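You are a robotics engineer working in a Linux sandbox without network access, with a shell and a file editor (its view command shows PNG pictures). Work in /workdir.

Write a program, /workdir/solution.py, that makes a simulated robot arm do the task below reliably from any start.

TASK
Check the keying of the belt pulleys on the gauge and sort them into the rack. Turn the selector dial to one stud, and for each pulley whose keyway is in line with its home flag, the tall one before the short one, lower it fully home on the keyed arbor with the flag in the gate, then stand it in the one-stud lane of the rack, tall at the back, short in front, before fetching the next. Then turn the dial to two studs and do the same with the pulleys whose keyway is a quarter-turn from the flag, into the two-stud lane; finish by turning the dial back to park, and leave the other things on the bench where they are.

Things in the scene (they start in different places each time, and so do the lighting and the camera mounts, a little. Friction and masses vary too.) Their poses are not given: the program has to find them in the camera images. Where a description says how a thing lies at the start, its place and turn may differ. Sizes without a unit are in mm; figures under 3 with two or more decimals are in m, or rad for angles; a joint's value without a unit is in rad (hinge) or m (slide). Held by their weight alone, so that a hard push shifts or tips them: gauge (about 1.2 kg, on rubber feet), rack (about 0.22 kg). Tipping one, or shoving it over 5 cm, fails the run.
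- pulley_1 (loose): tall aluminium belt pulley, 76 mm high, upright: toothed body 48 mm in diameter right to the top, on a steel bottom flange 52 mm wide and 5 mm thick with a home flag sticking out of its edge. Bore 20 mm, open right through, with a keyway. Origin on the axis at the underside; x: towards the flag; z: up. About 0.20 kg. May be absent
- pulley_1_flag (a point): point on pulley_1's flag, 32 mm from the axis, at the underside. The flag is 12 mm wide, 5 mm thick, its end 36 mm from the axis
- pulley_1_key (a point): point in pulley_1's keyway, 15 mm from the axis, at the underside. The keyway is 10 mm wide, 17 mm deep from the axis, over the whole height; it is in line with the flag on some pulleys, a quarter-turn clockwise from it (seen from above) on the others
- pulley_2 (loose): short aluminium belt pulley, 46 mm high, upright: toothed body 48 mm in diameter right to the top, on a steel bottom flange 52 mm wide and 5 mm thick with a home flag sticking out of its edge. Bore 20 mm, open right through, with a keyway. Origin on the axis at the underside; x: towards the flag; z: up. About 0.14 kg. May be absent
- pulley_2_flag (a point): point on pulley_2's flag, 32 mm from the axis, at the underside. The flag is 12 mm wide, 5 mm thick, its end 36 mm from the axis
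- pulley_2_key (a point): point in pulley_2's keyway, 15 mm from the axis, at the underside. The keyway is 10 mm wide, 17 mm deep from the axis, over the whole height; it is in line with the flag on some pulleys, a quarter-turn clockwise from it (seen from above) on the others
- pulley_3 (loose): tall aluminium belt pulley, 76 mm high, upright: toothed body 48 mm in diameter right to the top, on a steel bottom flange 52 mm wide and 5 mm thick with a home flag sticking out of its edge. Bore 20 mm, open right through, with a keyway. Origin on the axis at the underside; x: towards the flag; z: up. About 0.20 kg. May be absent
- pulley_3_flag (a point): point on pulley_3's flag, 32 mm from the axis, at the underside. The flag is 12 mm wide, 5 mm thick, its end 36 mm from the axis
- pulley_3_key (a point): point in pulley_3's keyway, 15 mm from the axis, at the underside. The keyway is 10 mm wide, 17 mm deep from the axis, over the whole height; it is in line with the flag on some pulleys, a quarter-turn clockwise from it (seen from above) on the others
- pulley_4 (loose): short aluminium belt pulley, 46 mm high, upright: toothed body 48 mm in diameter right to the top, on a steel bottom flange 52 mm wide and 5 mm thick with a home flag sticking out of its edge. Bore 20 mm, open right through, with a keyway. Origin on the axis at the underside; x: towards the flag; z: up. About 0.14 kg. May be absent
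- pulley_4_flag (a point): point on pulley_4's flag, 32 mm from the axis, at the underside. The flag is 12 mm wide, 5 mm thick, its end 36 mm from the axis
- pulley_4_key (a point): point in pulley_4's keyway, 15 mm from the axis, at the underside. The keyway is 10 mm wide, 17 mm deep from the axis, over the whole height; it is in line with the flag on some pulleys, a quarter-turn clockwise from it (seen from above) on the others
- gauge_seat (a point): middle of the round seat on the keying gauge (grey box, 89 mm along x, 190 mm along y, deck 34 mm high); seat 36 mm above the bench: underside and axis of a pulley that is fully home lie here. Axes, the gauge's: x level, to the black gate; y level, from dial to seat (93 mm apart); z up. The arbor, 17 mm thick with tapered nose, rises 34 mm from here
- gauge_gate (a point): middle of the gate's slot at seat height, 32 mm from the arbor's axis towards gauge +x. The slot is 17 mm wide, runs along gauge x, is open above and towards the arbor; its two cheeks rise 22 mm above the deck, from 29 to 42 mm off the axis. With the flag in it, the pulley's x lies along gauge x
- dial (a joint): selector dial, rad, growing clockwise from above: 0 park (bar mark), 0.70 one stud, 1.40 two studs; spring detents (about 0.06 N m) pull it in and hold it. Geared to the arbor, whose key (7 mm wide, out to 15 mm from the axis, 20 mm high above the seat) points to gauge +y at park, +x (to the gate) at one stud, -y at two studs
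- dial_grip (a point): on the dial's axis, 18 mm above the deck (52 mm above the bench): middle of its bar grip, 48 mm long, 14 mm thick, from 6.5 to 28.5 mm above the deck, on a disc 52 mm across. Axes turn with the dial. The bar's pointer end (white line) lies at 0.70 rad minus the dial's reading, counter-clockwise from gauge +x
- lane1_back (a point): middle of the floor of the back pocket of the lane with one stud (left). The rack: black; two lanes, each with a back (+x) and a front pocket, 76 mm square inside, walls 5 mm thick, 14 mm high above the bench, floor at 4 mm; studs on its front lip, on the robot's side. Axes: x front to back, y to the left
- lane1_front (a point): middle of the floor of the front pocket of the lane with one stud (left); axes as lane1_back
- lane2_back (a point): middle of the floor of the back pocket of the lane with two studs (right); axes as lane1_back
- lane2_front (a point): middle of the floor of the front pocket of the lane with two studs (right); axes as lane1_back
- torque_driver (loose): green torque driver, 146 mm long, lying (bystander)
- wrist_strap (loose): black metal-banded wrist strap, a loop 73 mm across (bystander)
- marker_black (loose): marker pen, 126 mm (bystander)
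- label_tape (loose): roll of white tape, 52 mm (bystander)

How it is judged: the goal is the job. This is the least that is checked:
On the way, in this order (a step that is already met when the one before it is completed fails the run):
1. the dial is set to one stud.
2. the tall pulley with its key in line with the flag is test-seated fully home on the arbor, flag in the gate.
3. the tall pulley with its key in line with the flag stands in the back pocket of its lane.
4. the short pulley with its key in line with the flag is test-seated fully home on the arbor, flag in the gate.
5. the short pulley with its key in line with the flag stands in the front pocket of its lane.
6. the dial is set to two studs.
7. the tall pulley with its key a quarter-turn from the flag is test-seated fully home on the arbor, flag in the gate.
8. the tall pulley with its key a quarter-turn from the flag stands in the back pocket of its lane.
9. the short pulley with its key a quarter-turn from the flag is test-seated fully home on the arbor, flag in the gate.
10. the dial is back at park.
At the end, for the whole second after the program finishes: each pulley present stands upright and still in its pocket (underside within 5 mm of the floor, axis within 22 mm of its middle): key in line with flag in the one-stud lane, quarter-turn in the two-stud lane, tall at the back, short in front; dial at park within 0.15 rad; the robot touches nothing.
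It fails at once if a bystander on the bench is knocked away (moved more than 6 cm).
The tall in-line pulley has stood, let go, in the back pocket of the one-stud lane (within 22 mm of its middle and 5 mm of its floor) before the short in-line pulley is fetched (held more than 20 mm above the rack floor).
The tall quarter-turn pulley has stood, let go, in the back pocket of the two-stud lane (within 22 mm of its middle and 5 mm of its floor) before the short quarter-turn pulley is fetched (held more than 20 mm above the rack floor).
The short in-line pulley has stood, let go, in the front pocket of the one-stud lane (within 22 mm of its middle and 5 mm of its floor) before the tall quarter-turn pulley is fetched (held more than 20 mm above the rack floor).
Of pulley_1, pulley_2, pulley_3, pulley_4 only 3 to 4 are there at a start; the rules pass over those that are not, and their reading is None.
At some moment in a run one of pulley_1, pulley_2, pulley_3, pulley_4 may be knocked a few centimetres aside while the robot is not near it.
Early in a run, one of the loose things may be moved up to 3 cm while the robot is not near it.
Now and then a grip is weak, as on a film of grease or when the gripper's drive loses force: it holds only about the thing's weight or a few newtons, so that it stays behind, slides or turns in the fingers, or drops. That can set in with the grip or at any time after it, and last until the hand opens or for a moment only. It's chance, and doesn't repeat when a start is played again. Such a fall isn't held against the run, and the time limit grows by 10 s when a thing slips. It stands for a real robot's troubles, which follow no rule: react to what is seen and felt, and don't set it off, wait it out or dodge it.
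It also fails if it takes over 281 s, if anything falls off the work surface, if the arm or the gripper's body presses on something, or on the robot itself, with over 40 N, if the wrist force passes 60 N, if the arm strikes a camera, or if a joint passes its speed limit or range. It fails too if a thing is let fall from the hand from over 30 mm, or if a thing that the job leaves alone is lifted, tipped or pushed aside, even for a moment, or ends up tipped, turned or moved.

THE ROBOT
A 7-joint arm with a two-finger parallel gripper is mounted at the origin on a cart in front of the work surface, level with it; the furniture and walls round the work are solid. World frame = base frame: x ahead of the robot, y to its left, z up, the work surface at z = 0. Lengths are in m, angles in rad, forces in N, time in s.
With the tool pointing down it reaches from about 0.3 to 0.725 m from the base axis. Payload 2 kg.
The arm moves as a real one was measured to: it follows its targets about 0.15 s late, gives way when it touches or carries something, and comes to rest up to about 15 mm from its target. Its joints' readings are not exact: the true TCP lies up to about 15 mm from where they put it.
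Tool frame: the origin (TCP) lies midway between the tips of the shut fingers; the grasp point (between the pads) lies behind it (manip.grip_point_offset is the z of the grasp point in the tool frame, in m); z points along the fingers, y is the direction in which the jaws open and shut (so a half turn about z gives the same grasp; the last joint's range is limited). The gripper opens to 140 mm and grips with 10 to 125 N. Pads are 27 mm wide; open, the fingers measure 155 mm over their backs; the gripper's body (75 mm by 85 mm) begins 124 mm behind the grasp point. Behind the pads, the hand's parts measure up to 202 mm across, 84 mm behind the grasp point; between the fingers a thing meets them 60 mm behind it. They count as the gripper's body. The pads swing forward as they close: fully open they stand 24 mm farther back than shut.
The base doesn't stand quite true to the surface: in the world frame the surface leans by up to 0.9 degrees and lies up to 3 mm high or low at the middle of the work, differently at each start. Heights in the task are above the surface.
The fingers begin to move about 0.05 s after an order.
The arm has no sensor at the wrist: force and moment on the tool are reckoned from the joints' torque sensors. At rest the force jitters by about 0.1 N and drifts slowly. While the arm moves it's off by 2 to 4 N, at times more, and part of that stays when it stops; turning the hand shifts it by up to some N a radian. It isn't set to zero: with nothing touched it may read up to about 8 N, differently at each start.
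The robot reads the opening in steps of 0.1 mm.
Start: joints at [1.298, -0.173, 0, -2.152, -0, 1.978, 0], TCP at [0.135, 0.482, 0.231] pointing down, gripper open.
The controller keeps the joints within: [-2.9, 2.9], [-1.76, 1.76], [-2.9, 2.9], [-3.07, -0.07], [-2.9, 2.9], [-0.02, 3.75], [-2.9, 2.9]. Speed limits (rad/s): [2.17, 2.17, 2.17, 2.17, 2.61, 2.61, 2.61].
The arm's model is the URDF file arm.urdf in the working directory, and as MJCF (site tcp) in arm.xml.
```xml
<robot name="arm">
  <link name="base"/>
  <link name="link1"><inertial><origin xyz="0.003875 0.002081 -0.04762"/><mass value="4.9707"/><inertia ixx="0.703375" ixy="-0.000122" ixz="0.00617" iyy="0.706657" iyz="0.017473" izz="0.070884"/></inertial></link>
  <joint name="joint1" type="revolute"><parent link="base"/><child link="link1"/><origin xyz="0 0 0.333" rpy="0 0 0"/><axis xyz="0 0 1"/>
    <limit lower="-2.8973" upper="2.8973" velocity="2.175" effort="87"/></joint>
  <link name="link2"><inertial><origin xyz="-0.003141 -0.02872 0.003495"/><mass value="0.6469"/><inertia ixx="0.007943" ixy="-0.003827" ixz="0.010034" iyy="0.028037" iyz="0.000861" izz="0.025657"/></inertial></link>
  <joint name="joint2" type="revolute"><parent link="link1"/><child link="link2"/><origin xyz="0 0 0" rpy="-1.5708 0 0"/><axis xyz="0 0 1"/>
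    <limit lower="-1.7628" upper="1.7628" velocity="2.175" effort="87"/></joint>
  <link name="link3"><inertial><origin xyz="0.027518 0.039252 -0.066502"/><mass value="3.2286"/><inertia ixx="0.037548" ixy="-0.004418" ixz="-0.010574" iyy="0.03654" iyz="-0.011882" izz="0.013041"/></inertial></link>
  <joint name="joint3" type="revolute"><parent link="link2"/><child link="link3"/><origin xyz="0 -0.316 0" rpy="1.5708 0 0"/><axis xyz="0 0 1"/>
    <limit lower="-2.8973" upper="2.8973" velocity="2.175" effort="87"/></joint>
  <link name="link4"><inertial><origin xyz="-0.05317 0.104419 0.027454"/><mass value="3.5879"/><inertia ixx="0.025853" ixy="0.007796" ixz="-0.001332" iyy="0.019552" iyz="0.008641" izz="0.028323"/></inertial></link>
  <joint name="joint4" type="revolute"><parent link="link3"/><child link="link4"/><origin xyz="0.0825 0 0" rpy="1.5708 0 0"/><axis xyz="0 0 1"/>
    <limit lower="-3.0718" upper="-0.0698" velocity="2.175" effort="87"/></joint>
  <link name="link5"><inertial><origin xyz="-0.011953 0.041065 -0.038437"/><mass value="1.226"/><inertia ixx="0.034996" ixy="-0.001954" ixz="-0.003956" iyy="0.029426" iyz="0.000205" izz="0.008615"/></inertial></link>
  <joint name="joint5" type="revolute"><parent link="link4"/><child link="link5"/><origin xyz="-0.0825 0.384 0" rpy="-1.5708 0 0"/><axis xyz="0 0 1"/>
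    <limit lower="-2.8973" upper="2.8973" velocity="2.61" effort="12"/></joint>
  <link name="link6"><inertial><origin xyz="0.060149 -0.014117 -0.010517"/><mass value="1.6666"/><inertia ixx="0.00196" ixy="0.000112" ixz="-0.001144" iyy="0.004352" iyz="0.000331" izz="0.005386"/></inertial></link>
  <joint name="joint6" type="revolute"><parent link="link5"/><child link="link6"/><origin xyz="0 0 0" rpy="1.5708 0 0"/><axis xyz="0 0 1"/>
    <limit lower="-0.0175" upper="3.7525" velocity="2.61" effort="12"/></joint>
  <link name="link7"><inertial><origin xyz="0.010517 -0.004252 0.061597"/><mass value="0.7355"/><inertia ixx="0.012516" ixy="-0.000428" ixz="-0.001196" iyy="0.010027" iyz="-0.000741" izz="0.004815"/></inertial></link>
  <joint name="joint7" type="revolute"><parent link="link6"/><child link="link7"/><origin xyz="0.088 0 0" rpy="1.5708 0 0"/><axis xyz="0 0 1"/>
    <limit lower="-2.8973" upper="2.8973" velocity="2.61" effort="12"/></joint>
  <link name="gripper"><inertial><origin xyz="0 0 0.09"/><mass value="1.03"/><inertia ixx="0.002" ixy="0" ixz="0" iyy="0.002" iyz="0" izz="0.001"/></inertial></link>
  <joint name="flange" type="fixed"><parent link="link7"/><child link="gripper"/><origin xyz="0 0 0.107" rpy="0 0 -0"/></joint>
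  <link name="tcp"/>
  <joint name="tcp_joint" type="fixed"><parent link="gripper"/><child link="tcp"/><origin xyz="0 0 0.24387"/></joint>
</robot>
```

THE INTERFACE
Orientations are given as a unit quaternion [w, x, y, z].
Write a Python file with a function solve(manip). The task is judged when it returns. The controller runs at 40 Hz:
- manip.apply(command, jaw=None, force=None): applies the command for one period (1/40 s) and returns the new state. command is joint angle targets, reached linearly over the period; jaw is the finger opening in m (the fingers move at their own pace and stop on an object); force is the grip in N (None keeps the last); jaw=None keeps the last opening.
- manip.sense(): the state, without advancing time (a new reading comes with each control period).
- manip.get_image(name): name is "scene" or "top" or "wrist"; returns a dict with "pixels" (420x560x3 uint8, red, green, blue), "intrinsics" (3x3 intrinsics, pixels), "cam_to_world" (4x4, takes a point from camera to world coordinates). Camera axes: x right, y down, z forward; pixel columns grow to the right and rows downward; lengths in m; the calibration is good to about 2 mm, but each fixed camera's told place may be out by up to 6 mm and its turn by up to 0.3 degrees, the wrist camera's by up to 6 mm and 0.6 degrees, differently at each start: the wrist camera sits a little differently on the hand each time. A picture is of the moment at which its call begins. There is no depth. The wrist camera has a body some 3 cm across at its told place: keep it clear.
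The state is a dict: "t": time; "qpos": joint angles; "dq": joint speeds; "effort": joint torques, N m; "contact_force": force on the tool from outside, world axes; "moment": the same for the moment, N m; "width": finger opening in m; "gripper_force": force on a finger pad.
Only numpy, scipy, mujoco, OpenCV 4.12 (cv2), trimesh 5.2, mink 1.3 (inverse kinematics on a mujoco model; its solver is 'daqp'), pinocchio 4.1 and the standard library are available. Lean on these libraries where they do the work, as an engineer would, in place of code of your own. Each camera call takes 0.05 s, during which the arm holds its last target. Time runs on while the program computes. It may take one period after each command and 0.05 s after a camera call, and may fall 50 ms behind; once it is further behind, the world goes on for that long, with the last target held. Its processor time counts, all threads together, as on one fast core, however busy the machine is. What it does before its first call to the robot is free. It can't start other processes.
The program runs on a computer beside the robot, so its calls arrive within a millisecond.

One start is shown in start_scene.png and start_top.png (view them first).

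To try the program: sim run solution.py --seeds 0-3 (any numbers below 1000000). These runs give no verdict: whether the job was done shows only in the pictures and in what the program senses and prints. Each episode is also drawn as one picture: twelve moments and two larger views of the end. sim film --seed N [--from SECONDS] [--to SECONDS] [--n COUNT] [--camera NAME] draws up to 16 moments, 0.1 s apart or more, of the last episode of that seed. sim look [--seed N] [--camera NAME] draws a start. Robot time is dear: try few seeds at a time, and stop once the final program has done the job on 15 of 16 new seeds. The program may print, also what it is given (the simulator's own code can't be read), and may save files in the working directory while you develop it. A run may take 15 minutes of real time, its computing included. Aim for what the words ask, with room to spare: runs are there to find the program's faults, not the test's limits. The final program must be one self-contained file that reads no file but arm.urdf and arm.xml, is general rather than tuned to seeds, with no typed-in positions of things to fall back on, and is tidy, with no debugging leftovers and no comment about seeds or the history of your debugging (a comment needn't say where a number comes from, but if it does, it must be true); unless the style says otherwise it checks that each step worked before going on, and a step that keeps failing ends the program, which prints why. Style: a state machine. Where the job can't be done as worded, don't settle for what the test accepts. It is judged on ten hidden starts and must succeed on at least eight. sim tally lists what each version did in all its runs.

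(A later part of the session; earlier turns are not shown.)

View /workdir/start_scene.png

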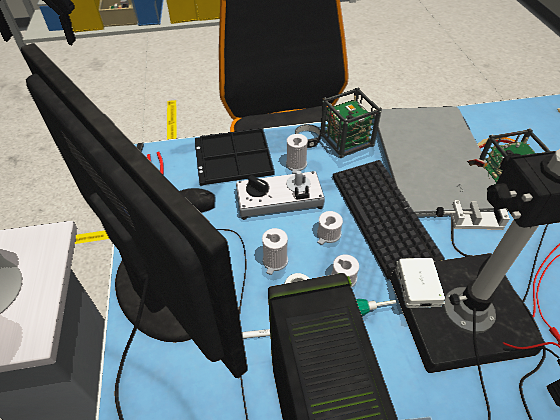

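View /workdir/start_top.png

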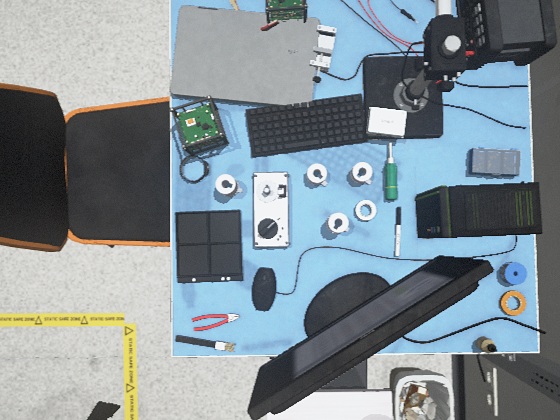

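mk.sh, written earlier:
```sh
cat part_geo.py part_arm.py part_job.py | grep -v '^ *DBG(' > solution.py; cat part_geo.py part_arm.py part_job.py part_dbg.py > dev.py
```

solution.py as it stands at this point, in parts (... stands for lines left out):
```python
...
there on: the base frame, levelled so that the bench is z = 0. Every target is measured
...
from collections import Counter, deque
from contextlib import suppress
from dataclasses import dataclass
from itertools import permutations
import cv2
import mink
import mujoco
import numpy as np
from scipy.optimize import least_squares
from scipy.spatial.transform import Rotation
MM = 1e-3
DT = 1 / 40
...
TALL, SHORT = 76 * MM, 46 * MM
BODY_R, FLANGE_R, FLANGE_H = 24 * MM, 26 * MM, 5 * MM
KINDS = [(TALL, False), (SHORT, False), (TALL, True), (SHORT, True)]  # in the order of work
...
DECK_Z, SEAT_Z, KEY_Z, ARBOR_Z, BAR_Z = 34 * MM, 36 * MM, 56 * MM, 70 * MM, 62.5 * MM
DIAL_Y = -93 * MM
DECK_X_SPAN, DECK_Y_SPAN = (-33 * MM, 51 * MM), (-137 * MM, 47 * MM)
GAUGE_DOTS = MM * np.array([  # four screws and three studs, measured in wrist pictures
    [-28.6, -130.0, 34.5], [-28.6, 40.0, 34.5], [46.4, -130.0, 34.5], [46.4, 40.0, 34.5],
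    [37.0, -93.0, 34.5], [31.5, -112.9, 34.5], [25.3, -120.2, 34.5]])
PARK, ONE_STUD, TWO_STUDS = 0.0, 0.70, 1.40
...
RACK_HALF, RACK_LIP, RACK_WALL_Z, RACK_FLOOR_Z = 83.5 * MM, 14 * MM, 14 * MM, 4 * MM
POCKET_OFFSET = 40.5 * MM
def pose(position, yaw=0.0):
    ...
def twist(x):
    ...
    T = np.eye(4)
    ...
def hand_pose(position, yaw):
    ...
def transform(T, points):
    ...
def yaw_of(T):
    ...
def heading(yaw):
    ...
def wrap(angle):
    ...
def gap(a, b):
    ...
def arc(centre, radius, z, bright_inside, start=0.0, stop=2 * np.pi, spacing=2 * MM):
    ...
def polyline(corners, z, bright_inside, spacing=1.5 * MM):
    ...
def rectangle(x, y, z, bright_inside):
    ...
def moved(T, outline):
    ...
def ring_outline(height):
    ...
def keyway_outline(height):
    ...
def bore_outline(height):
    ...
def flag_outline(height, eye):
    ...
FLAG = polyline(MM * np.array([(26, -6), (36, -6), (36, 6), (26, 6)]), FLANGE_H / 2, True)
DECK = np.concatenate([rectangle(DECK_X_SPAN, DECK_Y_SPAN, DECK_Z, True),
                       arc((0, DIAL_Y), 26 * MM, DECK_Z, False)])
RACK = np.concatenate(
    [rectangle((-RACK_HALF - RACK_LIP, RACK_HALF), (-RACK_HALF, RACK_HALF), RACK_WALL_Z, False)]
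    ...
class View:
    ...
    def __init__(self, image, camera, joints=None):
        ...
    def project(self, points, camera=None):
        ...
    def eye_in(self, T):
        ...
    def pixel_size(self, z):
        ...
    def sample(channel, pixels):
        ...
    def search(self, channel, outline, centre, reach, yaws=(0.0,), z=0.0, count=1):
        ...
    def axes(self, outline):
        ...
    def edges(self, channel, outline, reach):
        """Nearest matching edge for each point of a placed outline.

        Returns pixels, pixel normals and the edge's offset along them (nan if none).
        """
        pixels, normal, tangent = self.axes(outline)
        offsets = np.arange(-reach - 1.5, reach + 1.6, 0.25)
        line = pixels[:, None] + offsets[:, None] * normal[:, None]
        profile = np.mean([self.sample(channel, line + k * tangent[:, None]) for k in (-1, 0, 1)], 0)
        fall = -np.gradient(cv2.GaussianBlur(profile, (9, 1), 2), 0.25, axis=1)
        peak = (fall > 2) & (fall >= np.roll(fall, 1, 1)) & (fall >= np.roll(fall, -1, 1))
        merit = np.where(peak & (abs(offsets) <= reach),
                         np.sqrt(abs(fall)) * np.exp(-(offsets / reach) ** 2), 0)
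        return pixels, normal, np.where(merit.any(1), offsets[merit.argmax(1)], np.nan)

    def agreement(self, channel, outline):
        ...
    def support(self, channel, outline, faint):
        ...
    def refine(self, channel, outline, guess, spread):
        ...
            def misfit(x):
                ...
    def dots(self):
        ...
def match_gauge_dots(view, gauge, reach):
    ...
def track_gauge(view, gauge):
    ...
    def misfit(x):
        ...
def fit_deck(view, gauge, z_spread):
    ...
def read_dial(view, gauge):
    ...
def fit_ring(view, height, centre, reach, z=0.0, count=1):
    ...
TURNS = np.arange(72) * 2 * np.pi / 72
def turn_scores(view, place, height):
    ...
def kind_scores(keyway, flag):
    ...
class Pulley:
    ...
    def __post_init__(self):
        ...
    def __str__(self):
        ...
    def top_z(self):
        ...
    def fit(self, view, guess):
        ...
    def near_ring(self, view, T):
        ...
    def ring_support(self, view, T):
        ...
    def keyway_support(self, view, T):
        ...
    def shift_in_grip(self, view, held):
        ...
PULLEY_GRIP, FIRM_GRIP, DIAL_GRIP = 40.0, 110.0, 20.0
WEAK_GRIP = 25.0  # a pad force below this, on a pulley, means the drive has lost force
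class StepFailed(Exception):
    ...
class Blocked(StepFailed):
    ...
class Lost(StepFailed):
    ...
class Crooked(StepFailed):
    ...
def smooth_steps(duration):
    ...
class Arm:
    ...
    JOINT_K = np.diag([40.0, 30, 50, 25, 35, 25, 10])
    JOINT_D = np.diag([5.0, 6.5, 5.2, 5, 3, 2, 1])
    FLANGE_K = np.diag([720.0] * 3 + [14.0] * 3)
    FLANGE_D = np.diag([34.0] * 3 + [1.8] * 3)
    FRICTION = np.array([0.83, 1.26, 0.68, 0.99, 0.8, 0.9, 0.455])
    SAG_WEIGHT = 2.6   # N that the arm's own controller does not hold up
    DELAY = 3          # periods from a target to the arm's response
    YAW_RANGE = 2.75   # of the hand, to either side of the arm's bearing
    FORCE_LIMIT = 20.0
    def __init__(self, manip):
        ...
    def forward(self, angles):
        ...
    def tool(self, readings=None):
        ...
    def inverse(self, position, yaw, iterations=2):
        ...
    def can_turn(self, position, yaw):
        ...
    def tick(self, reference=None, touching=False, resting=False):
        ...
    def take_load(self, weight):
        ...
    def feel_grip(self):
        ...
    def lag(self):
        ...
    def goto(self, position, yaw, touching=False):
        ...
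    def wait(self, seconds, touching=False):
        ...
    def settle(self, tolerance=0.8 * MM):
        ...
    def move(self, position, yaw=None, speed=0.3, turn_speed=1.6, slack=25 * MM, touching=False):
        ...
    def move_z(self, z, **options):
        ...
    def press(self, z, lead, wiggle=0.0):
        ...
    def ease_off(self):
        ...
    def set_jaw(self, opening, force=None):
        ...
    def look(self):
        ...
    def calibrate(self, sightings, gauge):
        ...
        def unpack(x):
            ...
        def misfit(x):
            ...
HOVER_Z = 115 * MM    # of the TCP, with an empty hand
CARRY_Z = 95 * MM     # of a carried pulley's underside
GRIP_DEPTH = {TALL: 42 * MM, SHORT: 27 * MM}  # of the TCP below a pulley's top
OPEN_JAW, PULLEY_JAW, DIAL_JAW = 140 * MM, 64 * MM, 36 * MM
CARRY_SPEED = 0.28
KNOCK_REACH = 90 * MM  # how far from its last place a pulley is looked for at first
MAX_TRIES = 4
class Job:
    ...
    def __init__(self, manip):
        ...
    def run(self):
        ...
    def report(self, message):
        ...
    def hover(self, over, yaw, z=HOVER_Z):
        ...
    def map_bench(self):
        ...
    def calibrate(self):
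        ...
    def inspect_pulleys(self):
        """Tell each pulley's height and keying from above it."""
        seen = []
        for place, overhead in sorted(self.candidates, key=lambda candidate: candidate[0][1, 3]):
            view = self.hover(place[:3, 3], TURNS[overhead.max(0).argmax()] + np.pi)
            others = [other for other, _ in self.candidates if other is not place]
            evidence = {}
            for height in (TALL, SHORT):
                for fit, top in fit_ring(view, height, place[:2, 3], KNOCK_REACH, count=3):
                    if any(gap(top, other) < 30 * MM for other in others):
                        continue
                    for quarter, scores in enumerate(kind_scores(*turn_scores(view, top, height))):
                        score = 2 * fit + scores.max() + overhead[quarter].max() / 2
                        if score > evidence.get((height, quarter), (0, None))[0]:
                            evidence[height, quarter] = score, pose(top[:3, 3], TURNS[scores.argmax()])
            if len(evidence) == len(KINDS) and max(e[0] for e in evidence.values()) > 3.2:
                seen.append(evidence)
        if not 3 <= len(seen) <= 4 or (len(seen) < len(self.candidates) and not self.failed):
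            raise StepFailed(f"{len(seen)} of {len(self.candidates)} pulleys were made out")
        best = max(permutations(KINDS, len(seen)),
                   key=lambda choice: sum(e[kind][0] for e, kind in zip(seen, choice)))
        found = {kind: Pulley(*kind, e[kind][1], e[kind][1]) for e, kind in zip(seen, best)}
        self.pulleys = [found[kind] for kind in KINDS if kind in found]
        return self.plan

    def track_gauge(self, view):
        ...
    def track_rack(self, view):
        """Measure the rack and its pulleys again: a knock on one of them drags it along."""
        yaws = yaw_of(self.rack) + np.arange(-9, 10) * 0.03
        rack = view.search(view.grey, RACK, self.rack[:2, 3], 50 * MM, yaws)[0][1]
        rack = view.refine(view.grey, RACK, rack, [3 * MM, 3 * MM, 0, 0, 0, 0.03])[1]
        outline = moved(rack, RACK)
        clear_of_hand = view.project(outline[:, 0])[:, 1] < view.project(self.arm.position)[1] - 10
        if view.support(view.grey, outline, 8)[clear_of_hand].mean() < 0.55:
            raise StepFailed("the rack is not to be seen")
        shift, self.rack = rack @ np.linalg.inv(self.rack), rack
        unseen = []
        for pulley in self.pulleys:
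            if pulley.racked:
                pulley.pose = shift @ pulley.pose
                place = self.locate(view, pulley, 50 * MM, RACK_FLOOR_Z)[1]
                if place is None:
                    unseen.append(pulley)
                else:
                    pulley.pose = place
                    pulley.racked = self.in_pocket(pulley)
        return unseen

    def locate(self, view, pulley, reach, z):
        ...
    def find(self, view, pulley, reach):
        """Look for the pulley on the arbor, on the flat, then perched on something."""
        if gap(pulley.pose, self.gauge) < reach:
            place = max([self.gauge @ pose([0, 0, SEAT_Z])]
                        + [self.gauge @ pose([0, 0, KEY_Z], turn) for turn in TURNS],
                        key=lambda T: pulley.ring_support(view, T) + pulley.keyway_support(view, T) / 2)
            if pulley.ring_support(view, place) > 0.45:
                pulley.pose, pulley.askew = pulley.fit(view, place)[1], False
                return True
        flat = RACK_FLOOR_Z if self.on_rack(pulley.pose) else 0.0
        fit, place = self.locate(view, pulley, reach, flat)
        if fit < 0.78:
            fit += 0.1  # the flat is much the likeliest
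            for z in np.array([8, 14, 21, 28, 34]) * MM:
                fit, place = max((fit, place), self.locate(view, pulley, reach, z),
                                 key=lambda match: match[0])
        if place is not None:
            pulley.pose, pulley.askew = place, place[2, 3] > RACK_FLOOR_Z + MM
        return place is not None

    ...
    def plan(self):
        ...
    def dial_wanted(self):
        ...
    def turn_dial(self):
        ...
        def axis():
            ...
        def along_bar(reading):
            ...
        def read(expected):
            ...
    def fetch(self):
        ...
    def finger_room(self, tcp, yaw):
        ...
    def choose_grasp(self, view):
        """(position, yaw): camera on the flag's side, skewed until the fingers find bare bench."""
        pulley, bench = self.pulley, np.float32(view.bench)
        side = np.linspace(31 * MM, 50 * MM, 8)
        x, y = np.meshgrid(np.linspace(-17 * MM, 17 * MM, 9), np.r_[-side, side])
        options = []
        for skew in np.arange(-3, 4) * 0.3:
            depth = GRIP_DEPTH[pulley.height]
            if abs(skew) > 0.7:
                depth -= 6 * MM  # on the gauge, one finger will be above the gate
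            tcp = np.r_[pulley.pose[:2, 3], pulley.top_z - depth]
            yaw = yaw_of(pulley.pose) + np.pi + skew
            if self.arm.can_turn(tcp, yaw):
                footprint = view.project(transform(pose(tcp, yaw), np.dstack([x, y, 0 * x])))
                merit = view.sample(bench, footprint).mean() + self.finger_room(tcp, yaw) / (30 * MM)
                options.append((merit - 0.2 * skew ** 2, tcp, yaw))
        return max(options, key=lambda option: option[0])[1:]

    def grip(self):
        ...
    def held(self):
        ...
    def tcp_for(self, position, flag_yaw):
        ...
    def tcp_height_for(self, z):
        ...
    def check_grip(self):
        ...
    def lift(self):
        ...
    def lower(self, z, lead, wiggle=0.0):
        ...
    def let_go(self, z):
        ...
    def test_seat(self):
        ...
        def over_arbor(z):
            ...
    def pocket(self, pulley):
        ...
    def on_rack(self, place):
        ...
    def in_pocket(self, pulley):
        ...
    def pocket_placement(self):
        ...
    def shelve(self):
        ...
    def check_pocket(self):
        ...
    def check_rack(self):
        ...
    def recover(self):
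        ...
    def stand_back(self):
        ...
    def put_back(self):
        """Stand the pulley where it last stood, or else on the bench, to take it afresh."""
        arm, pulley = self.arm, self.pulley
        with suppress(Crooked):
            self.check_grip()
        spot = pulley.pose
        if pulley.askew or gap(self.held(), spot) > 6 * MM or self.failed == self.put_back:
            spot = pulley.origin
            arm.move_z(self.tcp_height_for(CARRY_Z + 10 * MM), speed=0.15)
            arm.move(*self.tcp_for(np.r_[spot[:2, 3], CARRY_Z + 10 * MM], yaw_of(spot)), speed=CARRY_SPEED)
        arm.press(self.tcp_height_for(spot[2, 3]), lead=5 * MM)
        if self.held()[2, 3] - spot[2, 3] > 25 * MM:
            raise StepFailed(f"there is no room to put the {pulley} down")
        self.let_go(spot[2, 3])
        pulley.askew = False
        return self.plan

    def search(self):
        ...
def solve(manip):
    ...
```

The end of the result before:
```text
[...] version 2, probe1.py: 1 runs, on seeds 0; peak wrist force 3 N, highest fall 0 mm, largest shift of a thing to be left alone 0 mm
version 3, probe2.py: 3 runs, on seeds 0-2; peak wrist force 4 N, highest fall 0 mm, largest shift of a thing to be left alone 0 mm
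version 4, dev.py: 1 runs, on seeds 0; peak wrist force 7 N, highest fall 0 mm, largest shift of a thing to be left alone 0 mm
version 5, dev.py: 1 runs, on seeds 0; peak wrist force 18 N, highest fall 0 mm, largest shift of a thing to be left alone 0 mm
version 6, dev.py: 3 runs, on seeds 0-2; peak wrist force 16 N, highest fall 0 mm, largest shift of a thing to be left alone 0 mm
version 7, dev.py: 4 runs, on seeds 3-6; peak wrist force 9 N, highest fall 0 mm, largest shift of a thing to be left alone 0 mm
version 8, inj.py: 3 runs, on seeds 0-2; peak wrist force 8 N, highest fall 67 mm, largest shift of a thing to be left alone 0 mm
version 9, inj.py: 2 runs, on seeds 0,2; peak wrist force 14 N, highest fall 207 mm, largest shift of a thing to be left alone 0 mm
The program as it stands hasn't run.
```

```bash
cd /workdir && python - <<'E'
import re
s=open('part_job.py').read()
s=s.replace("if pulley.ring_support(view, place) > 0.45:","if pulley.ring_support(view, place) > 0.38:")
s=s.replace("""                            evidence[height, quarter] = score, pose(top[:3, 3], TURNS[scores.argmax()])
""","""                            turn = TURNS[scores.argmax()]
                            evidence[height, quarter] = score, pose(top[:3, 3], turn)
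""")
s=s.replace("""                        key=lambda T: pulley.ring_support(view, T) + pulley.keyway_support(view, T) / 2)
""","""                        key=lambda T: 2 * pulley.ring_support(view, T)
                        + pulley.keyway_support(view, T))
""")
s=s.replace("""                merit = view.sample(bench, footprint).mean() + self.finger_room(tcp, yaw) / (30 * MM)
                options.append((merit - 0.2 * skew ** 2, tcp, yaw))
""","""                bare, room = view.sample(bench, footprint).mean(), self.finger_room(tcp, yaw)
                options.append((bare + room / (30 * MM) - 0.2 * skew ** 2, tcp, yaw))
""")
s=s.replace("""            arm.move(*self.tcp_for(np.r_[spot[:2, 3], CARRY_Z + 10 * MM], yaw_of(spot)), speed=CARRY_SPEED)
""","""            arm.move(*self.tcp_for(np.r_[spot[:2, 3], CARRY_Z + 10 * MM], yaw_of(spot)),
                     speed=CARRY_SPEED)
""")
s=s.replace('''"""Measure the rack and its pulleys again: a knock on one of them drags it along."""''','''"""Measure the rack and its pulleys again, as a knock on one of them drags it along.

        Returns the racked pulleys that were not seen.
        """''')
open('part_job.py','w').write(s)
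s=open('part_geo.py').read()
s=s.replace("""        profile = np.mean([self.sample(channel, line + k * tangent[:, None]) for k in (-1, 0, 1)], 0)
""","""        profile = sum(self.sample(channel, line + k * tangent[:, None]) for k in (-1, 0, 1)) / 3
""")
open('part_geo.py','w').write(s)
E
sh mk.sh; awk 'length>100{print FILENAME": "FNR": "length}' solution.py; python -m pyflakes solution.py 2>&1 | head; python - <<'E'
import ast,re,collections
src=open('/workdir/solution.py').read()
t=ast.parse(src)
names=set()
for n in ast.walk(t):
    if isinstance(n,(ast.FunctionDef,ast.ClassDef)): names.add(n.name)
    elif isinstance(n,ast.Name) and isinstance(n.ctx,ast.Store): names.add(n.id)
    elif isinstance(n,ast.Attribute) and isinstance(n.ctx,ast.Store): names.add(n.attr)
    elif isinstance(n,ast.alias): names.add(n.asname or n.name)
for n in sorted(names):
    if len(re.findall(r'\b'+n+r'\b',src))<2: print('once',n)
E
grep -n -i 'seed\|DBG\|debug' solution.py; nproc
```

```text
once __post_init__
once __str__
4
```

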